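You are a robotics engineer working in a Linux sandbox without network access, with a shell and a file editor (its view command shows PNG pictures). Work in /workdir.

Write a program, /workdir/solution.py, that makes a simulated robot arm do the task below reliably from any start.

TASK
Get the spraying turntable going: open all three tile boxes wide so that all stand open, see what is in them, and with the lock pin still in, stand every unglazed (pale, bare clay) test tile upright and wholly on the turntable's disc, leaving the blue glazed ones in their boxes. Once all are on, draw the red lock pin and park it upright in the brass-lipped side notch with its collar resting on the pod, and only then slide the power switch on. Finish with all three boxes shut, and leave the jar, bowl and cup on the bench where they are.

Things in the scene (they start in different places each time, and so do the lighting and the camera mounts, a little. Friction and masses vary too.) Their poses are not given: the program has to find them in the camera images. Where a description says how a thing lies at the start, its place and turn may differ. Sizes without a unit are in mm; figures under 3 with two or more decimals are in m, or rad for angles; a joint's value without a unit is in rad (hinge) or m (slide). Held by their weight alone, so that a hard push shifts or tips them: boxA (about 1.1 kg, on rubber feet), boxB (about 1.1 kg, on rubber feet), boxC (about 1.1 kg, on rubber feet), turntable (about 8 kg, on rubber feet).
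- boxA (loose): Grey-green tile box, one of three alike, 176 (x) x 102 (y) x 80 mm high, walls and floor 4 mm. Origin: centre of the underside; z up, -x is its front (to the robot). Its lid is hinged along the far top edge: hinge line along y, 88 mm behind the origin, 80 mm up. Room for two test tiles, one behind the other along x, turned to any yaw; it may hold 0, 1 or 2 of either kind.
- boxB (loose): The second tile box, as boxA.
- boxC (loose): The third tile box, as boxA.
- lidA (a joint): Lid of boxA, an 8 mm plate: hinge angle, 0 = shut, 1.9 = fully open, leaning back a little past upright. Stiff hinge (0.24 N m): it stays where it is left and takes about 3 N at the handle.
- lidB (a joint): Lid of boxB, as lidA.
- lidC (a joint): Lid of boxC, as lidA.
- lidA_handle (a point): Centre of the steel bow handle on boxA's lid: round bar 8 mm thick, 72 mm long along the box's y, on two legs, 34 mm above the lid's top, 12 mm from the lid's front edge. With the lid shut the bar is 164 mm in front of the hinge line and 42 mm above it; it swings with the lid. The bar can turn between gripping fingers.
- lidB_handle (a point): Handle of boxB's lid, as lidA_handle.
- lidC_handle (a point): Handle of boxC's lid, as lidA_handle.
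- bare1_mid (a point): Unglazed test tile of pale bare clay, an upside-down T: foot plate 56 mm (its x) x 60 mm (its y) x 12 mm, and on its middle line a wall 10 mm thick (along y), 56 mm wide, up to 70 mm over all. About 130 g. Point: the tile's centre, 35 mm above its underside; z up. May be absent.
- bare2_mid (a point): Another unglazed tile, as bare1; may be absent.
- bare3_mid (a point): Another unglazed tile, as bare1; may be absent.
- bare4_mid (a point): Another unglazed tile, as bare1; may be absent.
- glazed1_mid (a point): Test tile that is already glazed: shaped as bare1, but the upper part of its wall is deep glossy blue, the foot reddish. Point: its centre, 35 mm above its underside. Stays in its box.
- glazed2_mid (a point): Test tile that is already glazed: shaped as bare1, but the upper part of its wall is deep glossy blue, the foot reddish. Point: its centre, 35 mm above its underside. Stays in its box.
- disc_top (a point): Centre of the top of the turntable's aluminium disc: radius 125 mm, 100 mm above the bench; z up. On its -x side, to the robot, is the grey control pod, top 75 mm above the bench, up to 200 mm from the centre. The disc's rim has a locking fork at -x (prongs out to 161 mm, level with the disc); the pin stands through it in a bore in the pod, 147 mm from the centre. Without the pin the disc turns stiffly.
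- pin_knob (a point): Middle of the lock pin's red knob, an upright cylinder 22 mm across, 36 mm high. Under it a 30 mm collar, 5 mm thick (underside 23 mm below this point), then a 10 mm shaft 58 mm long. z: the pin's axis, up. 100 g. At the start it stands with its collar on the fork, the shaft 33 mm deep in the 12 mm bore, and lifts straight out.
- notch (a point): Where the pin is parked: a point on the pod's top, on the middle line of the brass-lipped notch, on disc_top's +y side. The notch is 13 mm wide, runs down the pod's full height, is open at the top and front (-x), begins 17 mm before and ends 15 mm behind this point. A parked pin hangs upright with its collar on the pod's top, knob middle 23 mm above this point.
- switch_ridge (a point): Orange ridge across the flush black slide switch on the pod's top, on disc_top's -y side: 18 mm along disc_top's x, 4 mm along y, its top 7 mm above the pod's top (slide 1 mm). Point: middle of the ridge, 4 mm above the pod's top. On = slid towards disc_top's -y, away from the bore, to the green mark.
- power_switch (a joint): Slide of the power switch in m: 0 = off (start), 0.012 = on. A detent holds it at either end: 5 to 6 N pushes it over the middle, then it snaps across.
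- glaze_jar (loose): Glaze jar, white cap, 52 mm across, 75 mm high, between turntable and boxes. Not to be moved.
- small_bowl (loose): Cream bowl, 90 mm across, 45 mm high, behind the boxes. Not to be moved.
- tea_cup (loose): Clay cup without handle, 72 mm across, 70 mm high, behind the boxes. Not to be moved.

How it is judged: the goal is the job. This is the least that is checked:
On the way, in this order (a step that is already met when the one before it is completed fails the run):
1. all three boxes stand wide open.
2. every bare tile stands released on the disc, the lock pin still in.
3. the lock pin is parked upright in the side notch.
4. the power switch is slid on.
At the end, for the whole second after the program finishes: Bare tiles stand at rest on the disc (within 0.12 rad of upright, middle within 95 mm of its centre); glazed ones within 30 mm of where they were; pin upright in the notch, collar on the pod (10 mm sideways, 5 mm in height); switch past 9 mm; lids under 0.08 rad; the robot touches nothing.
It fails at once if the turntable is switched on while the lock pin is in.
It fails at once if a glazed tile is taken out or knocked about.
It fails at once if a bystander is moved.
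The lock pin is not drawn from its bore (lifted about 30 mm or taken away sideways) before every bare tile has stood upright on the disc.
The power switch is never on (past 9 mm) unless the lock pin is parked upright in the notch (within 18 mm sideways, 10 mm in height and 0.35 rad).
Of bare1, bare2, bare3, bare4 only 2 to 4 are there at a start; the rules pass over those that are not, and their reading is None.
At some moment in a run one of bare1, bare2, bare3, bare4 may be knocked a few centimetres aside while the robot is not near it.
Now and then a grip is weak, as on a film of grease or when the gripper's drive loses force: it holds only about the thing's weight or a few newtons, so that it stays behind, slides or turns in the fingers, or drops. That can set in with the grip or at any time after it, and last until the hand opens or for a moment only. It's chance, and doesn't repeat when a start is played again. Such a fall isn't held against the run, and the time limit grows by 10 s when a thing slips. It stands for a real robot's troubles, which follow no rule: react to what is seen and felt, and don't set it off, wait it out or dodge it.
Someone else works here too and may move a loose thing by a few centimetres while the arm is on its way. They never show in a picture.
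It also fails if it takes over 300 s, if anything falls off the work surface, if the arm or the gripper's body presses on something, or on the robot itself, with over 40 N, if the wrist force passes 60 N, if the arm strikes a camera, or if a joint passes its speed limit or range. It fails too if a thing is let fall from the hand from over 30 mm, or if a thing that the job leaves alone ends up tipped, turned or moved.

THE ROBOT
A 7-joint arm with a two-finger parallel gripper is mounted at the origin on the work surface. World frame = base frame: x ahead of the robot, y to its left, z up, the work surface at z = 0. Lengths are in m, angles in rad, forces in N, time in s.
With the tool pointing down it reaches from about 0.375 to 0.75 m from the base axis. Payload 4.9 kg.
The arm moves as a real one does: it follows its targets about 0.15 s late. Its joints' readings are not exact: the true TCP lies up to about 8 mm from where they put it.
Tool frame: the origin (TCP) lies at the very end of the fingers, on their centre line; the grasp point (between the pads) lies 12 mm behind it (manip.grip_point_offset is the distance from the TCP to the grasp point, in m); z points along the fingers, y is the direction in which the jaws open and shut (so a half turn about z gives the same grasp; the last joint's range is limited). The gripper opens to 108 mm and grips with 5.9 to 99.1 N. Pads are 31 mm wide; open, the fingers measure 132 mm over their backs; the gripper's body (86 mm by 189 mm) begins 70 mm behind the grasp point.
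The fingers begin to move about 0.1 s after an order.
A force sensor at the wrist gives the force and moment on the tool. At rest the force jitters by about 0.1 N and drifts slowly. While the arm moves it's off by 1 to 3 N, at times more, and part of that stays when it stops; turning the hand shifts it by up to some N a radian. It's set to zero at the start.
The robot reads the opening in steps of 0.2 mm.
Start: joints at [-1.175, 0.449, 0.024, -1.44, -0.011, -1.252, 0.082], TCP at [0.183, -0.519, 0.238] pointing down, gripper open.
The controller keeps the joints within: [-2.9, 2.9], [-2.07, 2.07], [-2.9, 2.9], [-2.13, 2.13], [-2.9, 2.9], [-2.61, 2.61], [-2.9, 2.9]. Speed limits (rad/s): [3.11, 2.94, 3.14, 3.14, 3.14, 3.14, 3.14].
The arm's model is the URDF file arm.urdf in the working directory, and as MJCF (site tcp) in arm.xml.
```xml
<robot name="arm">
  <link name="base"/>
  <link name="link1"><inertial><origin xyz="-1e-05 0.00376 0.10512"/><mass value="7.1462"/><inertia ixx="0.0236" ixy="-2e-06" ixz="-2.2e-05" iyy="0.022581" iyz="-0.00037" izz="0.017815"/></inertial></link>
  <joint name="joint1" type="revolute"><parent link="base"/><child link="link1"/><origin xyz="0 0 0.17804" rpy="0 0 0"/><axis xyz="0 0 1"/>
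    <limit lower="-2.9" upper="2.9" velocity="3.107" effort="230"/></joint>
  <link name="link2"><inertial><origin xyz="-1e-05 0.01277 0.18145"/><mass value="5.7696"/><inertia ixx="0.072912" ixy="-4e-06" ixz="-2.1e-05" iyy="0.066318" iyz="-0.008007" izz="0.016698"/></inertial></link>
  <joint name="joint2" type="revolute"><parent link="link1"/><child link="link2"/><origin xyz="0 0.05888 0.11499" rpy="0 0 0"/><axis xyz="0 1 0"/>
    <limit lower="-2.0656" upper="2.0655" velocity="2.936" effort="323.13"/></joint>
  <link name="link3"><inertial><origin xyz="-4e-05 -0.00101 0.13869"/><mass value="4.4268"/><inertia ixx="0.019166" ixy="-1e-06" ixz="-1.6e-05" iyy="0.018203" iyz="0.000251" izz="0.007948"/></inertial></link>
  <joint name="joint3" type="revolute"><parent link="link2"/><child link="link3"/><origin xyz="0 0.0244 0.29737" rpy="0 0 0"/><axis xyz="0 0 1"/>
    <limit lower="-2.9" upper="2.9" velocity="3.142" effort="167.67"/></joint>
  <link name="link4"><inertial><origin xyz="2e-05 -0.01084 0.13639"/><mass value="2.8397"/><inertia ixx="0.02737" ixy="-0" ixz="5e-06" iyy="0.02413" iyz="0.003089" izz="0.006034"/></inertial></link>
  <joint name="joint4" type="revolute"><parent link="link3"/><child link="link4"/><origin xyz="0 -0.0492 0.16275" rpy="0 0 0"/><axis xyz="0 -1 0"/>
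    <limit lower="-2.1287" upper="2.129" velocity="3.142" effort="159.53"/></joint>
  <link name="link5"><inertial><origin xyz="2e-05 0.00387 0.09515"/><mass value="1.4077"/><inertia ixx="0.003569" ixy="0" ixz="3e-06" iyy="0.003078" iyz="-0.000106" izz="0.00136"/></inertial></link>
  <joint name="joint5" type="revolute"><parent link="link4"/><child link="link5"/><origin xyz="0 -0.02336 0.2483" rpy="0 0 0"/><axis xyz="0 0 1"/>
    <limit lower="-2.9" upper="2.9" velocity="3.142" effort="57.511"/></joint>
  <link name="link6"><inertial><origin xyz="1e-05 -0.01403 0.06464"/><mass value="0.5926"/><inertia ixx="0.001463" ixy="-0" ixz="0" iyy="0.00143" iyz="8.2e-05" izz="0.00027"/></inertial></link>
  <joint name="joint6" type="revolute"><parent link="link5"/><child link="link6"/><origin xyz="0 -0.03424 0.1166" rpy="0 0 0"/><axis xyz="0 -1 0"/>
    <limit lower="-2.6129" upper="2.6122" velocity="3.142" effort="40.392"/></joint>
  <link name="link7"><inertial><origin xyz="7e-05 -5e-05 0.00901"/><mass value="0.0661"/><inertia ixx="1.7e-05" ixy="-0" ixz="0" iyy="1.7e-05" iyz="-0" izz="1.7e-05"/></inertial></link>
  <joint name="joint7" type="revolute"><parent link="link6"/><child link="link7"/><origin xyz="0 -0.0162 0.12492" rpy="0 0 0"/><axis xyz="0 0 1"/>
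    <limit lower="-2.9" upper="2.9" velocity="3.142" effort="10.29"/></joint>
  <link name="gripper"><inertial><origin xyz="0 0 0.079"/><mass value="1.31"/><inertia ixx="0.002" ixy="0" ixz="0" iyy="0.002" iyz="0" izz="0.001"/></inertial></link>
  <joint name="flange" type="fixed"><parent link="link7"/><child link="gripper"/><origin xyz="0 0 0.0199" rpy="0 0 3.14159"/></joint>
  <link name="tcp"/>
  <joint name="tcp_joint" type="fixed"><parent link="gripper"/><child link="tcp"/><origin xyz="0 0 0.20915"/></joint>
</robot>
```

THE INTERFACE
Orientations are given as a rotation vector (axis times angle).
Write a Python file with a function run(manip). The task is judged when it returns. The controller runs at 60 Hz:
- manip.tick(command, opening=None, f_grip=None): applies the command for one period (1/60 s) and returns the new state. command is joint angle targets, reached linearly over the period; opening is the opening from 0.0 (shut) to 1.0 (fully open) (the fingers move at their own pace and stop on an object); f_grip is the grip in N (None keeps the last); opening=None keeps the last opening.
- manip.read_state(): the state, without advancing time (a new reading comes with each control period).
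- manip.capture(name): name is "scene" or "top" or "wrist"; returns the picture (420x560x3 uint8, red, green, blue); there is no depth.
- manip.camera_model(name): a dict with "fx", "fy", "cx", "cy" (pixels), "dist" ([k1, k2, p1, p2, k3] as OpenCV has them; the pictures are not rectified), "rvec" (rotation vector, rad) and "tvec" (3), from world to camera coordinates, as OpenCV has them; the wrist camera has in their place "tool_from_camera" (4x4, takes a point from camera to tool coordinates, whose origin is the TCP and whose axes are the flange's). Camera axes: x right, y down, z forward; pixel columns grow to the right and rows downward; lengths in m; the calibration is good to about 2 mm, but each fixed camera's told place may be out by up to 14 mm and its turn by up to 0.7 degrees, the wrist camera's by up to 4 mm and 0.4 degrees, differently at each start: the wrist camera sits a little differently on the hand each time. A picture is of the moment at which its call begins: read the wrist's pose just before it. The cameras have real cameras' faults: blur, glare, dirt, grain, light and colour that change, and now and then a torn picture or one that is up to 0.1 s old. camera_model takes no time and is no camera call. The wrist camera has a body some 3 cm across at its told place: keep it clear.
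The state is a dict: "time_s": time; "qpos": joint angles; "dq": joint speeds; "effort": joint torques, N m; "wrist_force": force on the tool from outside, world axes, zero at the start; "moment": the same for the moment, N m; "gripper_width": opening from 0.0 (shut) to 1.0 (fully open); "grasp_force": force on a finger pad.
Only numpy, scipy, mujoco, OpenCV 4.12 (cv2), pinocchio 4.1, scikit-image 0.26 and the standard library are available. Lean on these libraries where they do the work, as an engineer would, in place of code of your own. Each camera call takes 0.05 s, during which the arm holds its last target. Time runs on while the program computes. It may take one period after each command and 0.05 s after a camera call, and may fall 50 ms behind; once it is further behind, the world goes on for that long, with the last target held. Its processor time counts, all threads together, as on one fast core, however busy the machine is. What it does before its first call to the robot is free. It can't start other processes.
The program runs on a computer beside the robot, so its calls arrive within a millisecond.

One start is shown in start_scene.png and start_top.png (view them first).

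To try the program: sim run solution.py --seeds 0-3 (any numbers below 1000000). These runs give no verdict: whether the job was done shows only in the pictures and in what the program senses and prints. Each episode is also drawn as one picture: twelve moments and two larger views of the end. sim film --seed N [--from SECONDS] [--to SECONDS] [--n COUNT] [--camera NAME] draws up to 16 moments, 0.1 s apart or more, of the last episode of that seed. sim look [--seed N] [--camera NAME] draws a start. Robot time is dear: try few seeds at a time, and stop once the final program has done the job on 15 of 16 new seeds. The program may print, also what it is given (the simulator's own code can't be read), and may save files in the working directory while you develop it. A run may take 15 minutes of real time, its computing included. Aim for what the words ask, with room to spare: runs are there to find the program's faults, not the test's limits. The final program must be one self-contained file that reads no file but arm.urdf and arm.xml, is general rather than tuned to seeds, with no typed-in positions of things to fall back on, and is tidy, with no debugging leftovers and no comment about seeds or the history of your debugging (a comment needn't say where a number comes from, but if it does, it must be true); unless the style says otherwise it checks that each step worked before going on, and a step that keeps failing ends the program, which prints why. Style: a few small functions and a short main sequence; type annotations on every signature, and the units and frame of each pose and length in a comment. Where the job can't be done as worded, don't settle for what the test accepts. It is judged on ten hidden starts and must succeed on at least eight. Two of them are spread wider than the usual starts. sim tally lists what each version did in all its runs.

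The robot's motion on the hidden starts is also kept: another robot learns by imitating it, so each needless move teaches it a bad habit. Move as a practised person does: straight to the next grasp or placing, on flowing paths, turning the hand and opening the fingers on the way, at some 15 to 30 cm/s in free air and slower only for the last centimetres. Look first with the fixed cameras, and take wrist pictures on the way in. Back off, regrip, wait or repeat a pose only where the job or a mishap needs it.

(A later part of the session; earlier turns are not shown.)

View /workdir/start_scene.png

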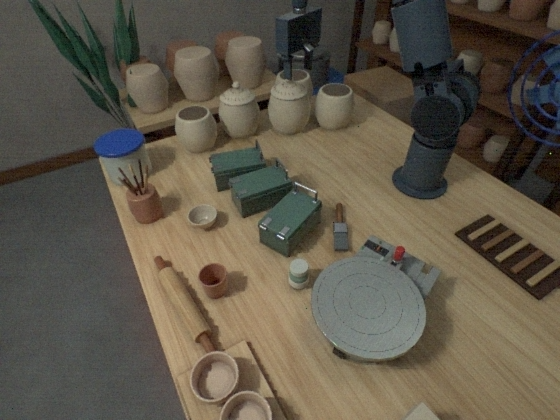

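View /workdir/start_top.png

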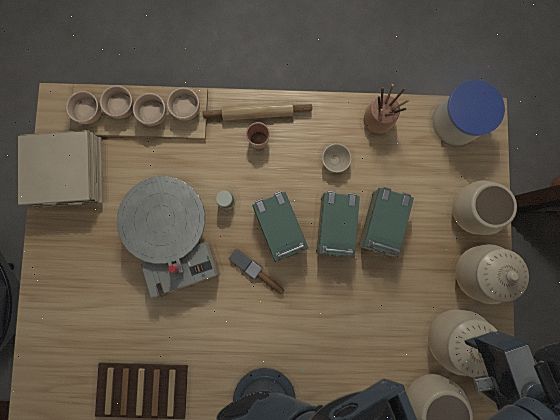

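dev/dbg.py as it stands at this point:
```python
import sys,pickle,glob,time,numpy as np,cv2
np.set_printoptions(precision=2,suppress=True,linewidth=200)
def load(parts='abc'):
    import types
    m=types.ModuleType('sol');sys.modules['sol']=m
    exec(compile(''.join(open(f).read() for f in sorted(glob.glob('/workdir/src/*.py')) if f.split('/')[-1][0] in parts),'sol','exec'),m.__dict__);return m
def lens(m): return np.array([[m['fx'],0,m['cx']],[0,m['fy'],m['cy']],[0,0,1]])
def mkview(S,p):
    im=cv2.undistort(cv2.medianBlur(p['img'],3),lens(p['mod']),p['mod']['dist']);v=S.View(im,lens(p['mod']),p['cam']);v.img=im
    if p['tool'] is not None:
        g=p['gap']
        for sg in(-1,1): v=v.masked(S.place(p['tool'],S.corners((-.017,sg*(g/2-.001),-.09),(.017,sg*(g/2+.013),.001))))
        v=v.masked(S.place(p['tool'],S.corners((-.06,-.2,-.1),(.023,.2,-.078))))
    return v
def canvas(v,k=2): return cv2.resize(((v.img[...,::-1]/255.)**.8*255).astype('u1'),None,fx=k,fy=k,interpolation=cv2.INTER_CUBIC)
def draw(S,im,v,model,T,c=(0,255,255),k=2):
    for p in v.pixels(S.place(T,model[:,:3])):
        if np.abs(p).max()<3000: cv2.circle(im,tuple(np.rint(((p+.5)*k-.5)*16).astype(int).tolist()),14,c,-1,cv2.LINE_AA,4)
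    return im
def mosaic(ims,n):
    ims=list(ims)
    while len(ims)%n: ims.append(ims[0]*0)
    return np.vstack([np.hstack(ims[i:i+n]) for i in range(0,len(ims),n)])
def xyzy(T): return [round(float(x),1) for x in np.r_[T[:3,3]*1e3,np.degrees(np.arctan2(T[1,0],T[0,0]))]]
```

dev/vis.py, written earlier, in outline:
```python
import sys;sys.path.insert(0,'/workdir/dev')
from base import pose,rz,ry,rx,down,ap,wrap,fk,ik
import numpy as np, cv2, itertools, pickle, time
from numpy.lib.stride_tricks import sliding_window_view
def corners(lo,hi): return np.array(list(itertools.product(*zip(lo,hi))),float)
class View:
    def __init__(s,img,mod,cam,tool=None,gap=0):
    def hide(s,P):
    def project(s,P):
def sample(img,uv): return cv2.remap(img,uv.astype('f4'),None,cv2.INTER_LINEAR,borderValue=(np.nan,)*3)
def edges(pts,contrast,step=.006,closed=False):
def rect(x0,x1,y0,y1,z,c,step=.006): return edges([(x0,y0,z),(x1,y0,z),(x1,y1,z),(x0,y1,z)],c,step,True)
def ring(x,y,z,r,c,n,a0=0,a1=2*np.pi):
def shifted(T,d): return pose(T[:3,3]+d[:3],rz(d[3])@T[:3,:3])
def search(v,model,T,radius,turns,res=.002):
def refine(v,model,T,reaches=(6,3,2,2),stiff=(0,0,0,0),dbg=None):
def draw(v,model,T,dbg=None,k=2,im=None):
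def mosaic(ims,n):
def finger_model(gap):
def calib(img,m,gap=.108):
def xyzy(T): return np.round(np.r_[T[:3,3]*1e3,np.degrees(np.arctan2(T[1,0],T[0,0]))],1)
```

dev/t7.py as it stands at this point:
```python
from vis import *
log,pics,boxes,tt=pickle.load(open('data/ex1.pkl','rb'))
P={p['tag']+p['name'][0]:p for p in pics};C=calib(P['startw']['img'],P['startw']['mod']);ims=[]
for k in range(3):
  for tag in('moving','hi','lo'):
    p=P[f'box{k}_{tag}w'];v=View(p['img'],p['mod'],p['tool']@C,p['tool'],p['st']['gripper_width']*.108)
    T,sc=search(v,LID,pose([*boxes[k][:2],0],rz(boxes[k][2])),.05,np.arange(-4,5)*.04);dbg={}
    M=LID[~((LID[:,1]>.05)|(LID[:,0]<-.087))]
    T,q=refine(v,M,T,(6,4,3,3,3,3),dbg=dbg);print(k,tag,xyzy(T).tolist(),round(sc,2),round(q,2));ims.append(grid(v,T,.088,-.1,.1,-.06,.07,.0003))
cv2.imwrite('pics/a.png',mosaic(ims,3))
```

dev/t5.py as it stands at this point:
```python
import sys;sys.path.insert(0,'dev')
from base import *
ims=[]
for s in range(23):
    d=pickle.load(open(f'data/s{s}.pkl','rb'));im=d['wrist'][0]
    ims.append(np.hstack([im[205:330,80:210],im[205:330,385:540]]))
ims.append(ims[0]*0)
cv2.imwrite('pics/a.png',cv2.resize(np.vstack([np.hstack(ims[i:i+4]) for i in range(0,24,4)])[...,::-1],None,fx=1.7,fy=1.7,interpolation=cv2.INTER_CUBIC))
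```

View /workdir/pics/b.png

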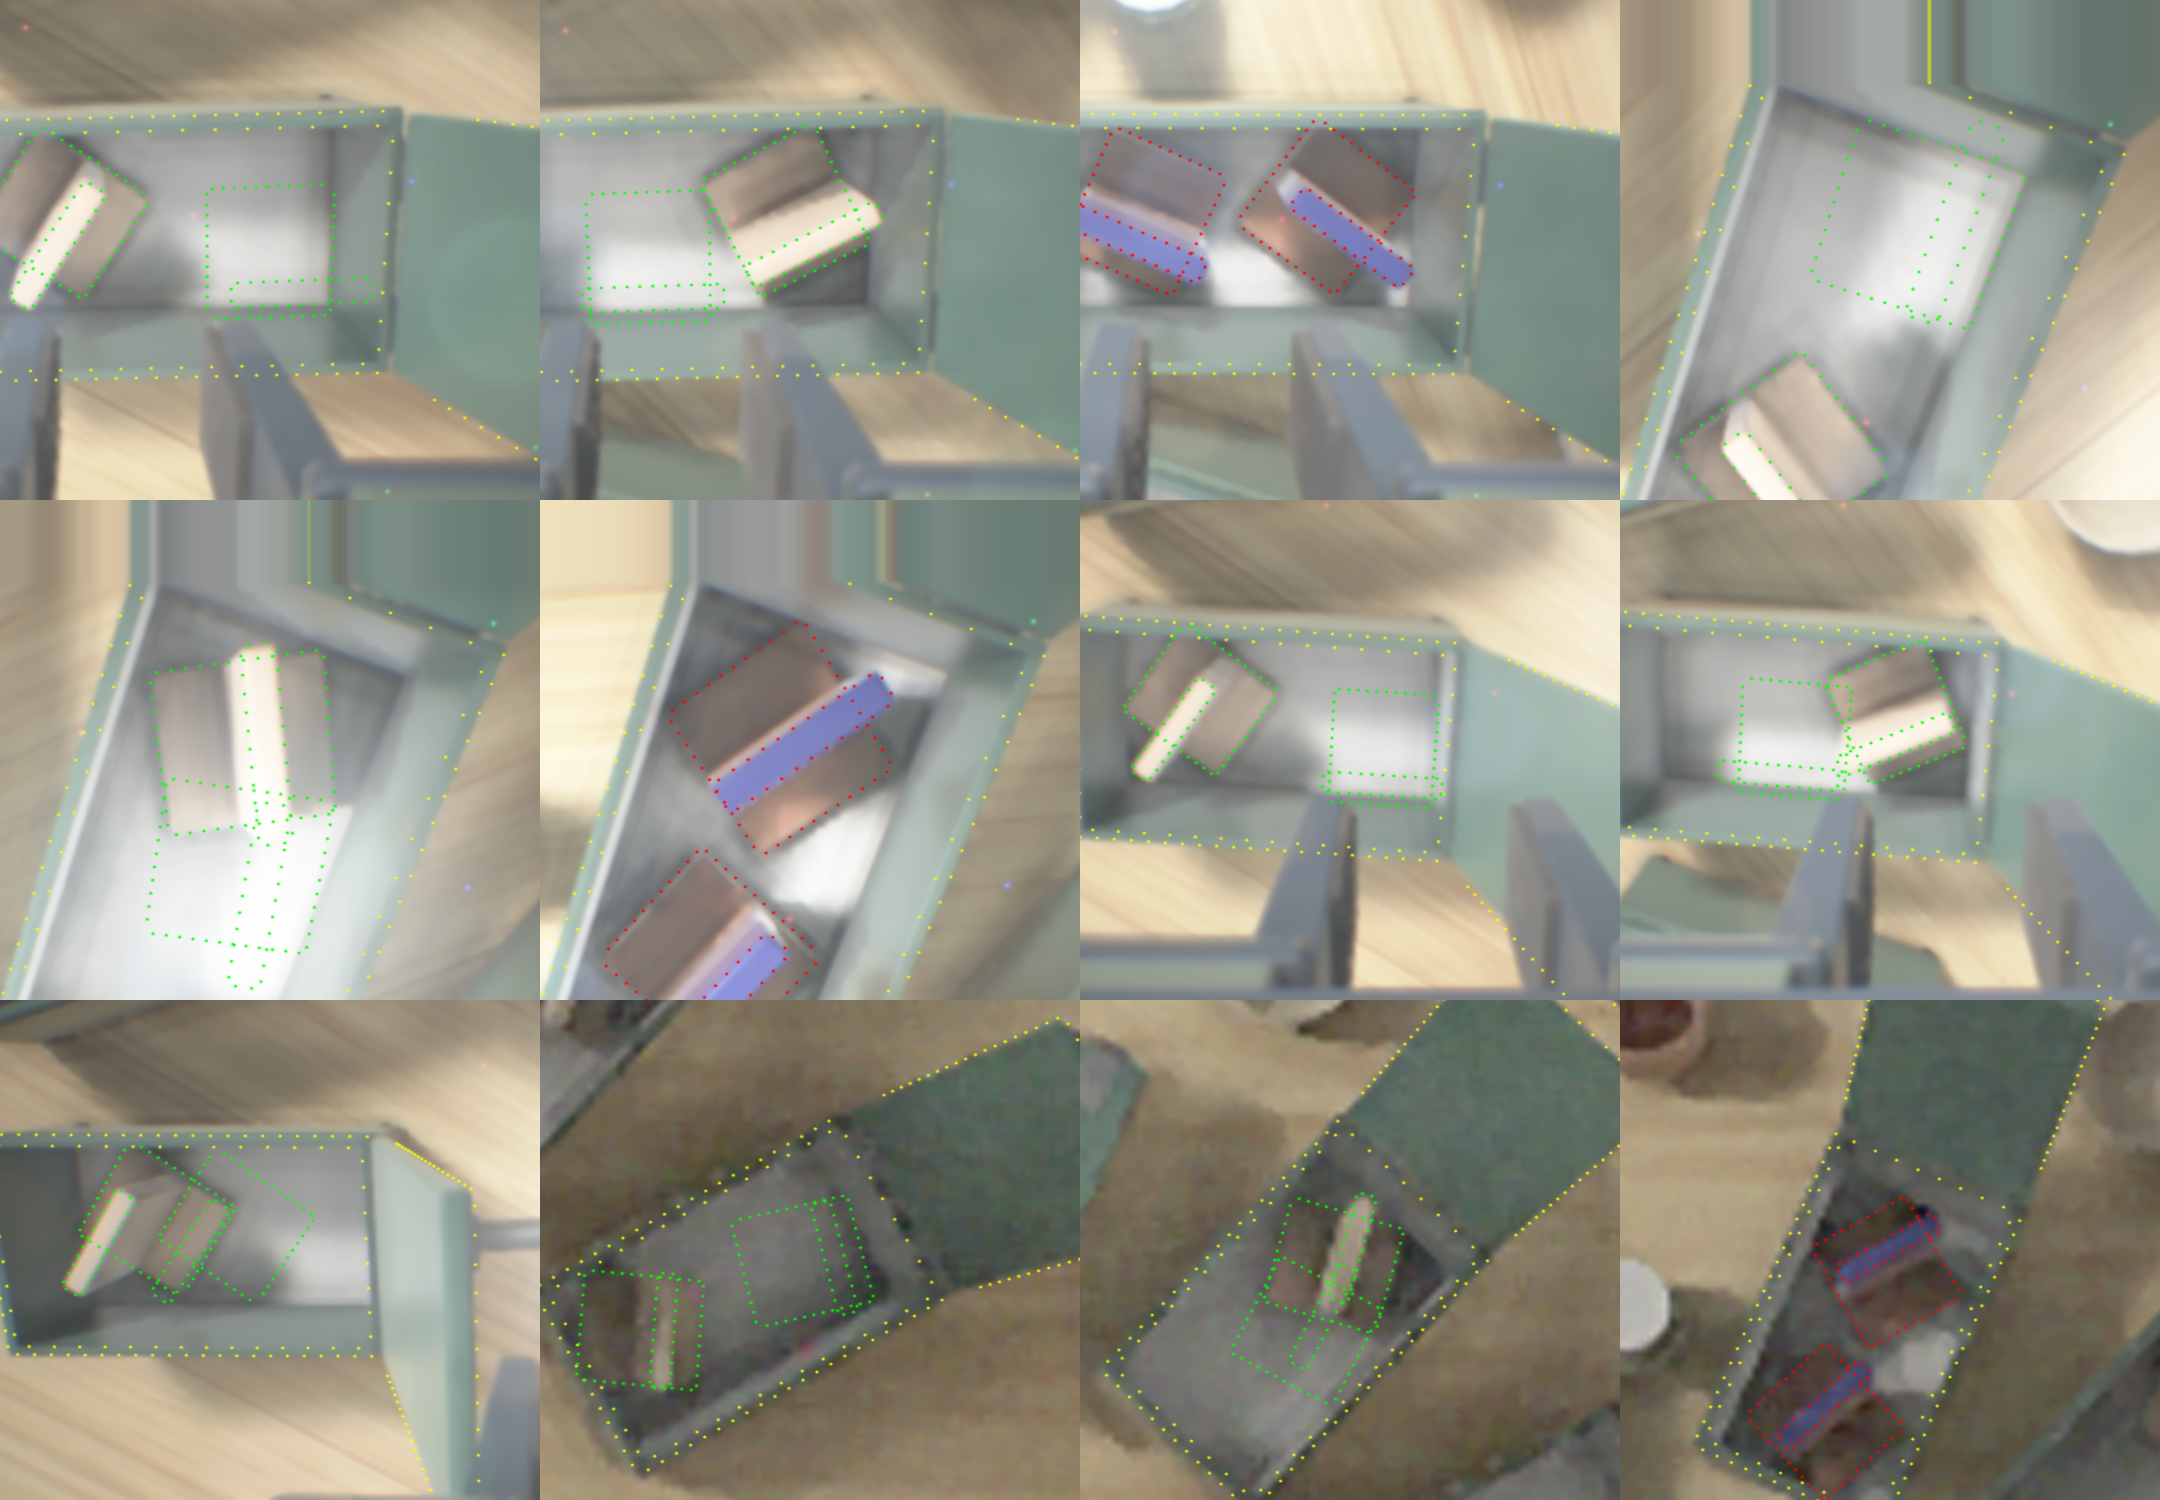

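```bash
cd /workdir; cat > dev/t11.py <<'E'
from dbg import *
import vis
S=load()
log,pics,boxes,tt=pickle.load(open('data/ex1.pkl','rb'))
P={p['tag']+p['name'][0]:p for p in pics};C=vis.calib(P['startw']['img'],P['startw']['mod']);ims=[]
GREY=np.array([-6.,0,6])
M=np.vstack([S.edges(S.circle((0,0,.1),.1247,60),GREY+S.LIGHT*.5,.02,True),S.edges([(-.2,.045,.075),(-.2,-.09,.075)],GREY),S.edges(S.circle((-.147,0,.141),.011,16),-S.GREEN,.02,True),
 S.edges([(-.13,.0175,.1),(-.16,.0175,.1)],S.LIGHT,.004),S.edges([(-.16,-.0175,.1),(-.13,-.0175,.1)],S.LIGHT,.004)])
for k in('pod_backw','pod_hiw','pod_low'):
    p=P[k];p['cam']=p['tool']@C;p['gap']=p['st']['gripper_width']*.108;v=mkview(S,p)
    T,sc=S.search(v,M,S.pose((tt[0],tt[1],0),(0,0,tt[2])),(.04,.04),np.arange(-4,5)*.02,.002);T,q=S.refine(v,M,T);print(xyzy(T),sc,q)
    v.project=v.pixels;ims.append(vis.grid(v,T,.075,-.215,-.095,-.105,.11,.00018))
cv2.imwrite('pics/a.png',np.hstack(ims))
E
python3 dev/t11.py
```

View /workdir/pics/a.png

```text
[508.6, 348.6, 2.0, 29.5] 0.45085063576698303 0.5757575757575758
[507.5, 348.7, -5.0, 30.2] 0.5437562465667725 0.56
[508.3, 348.9, -4.4, 30.2] 0.47965505719184875 0.5588235294117647
```

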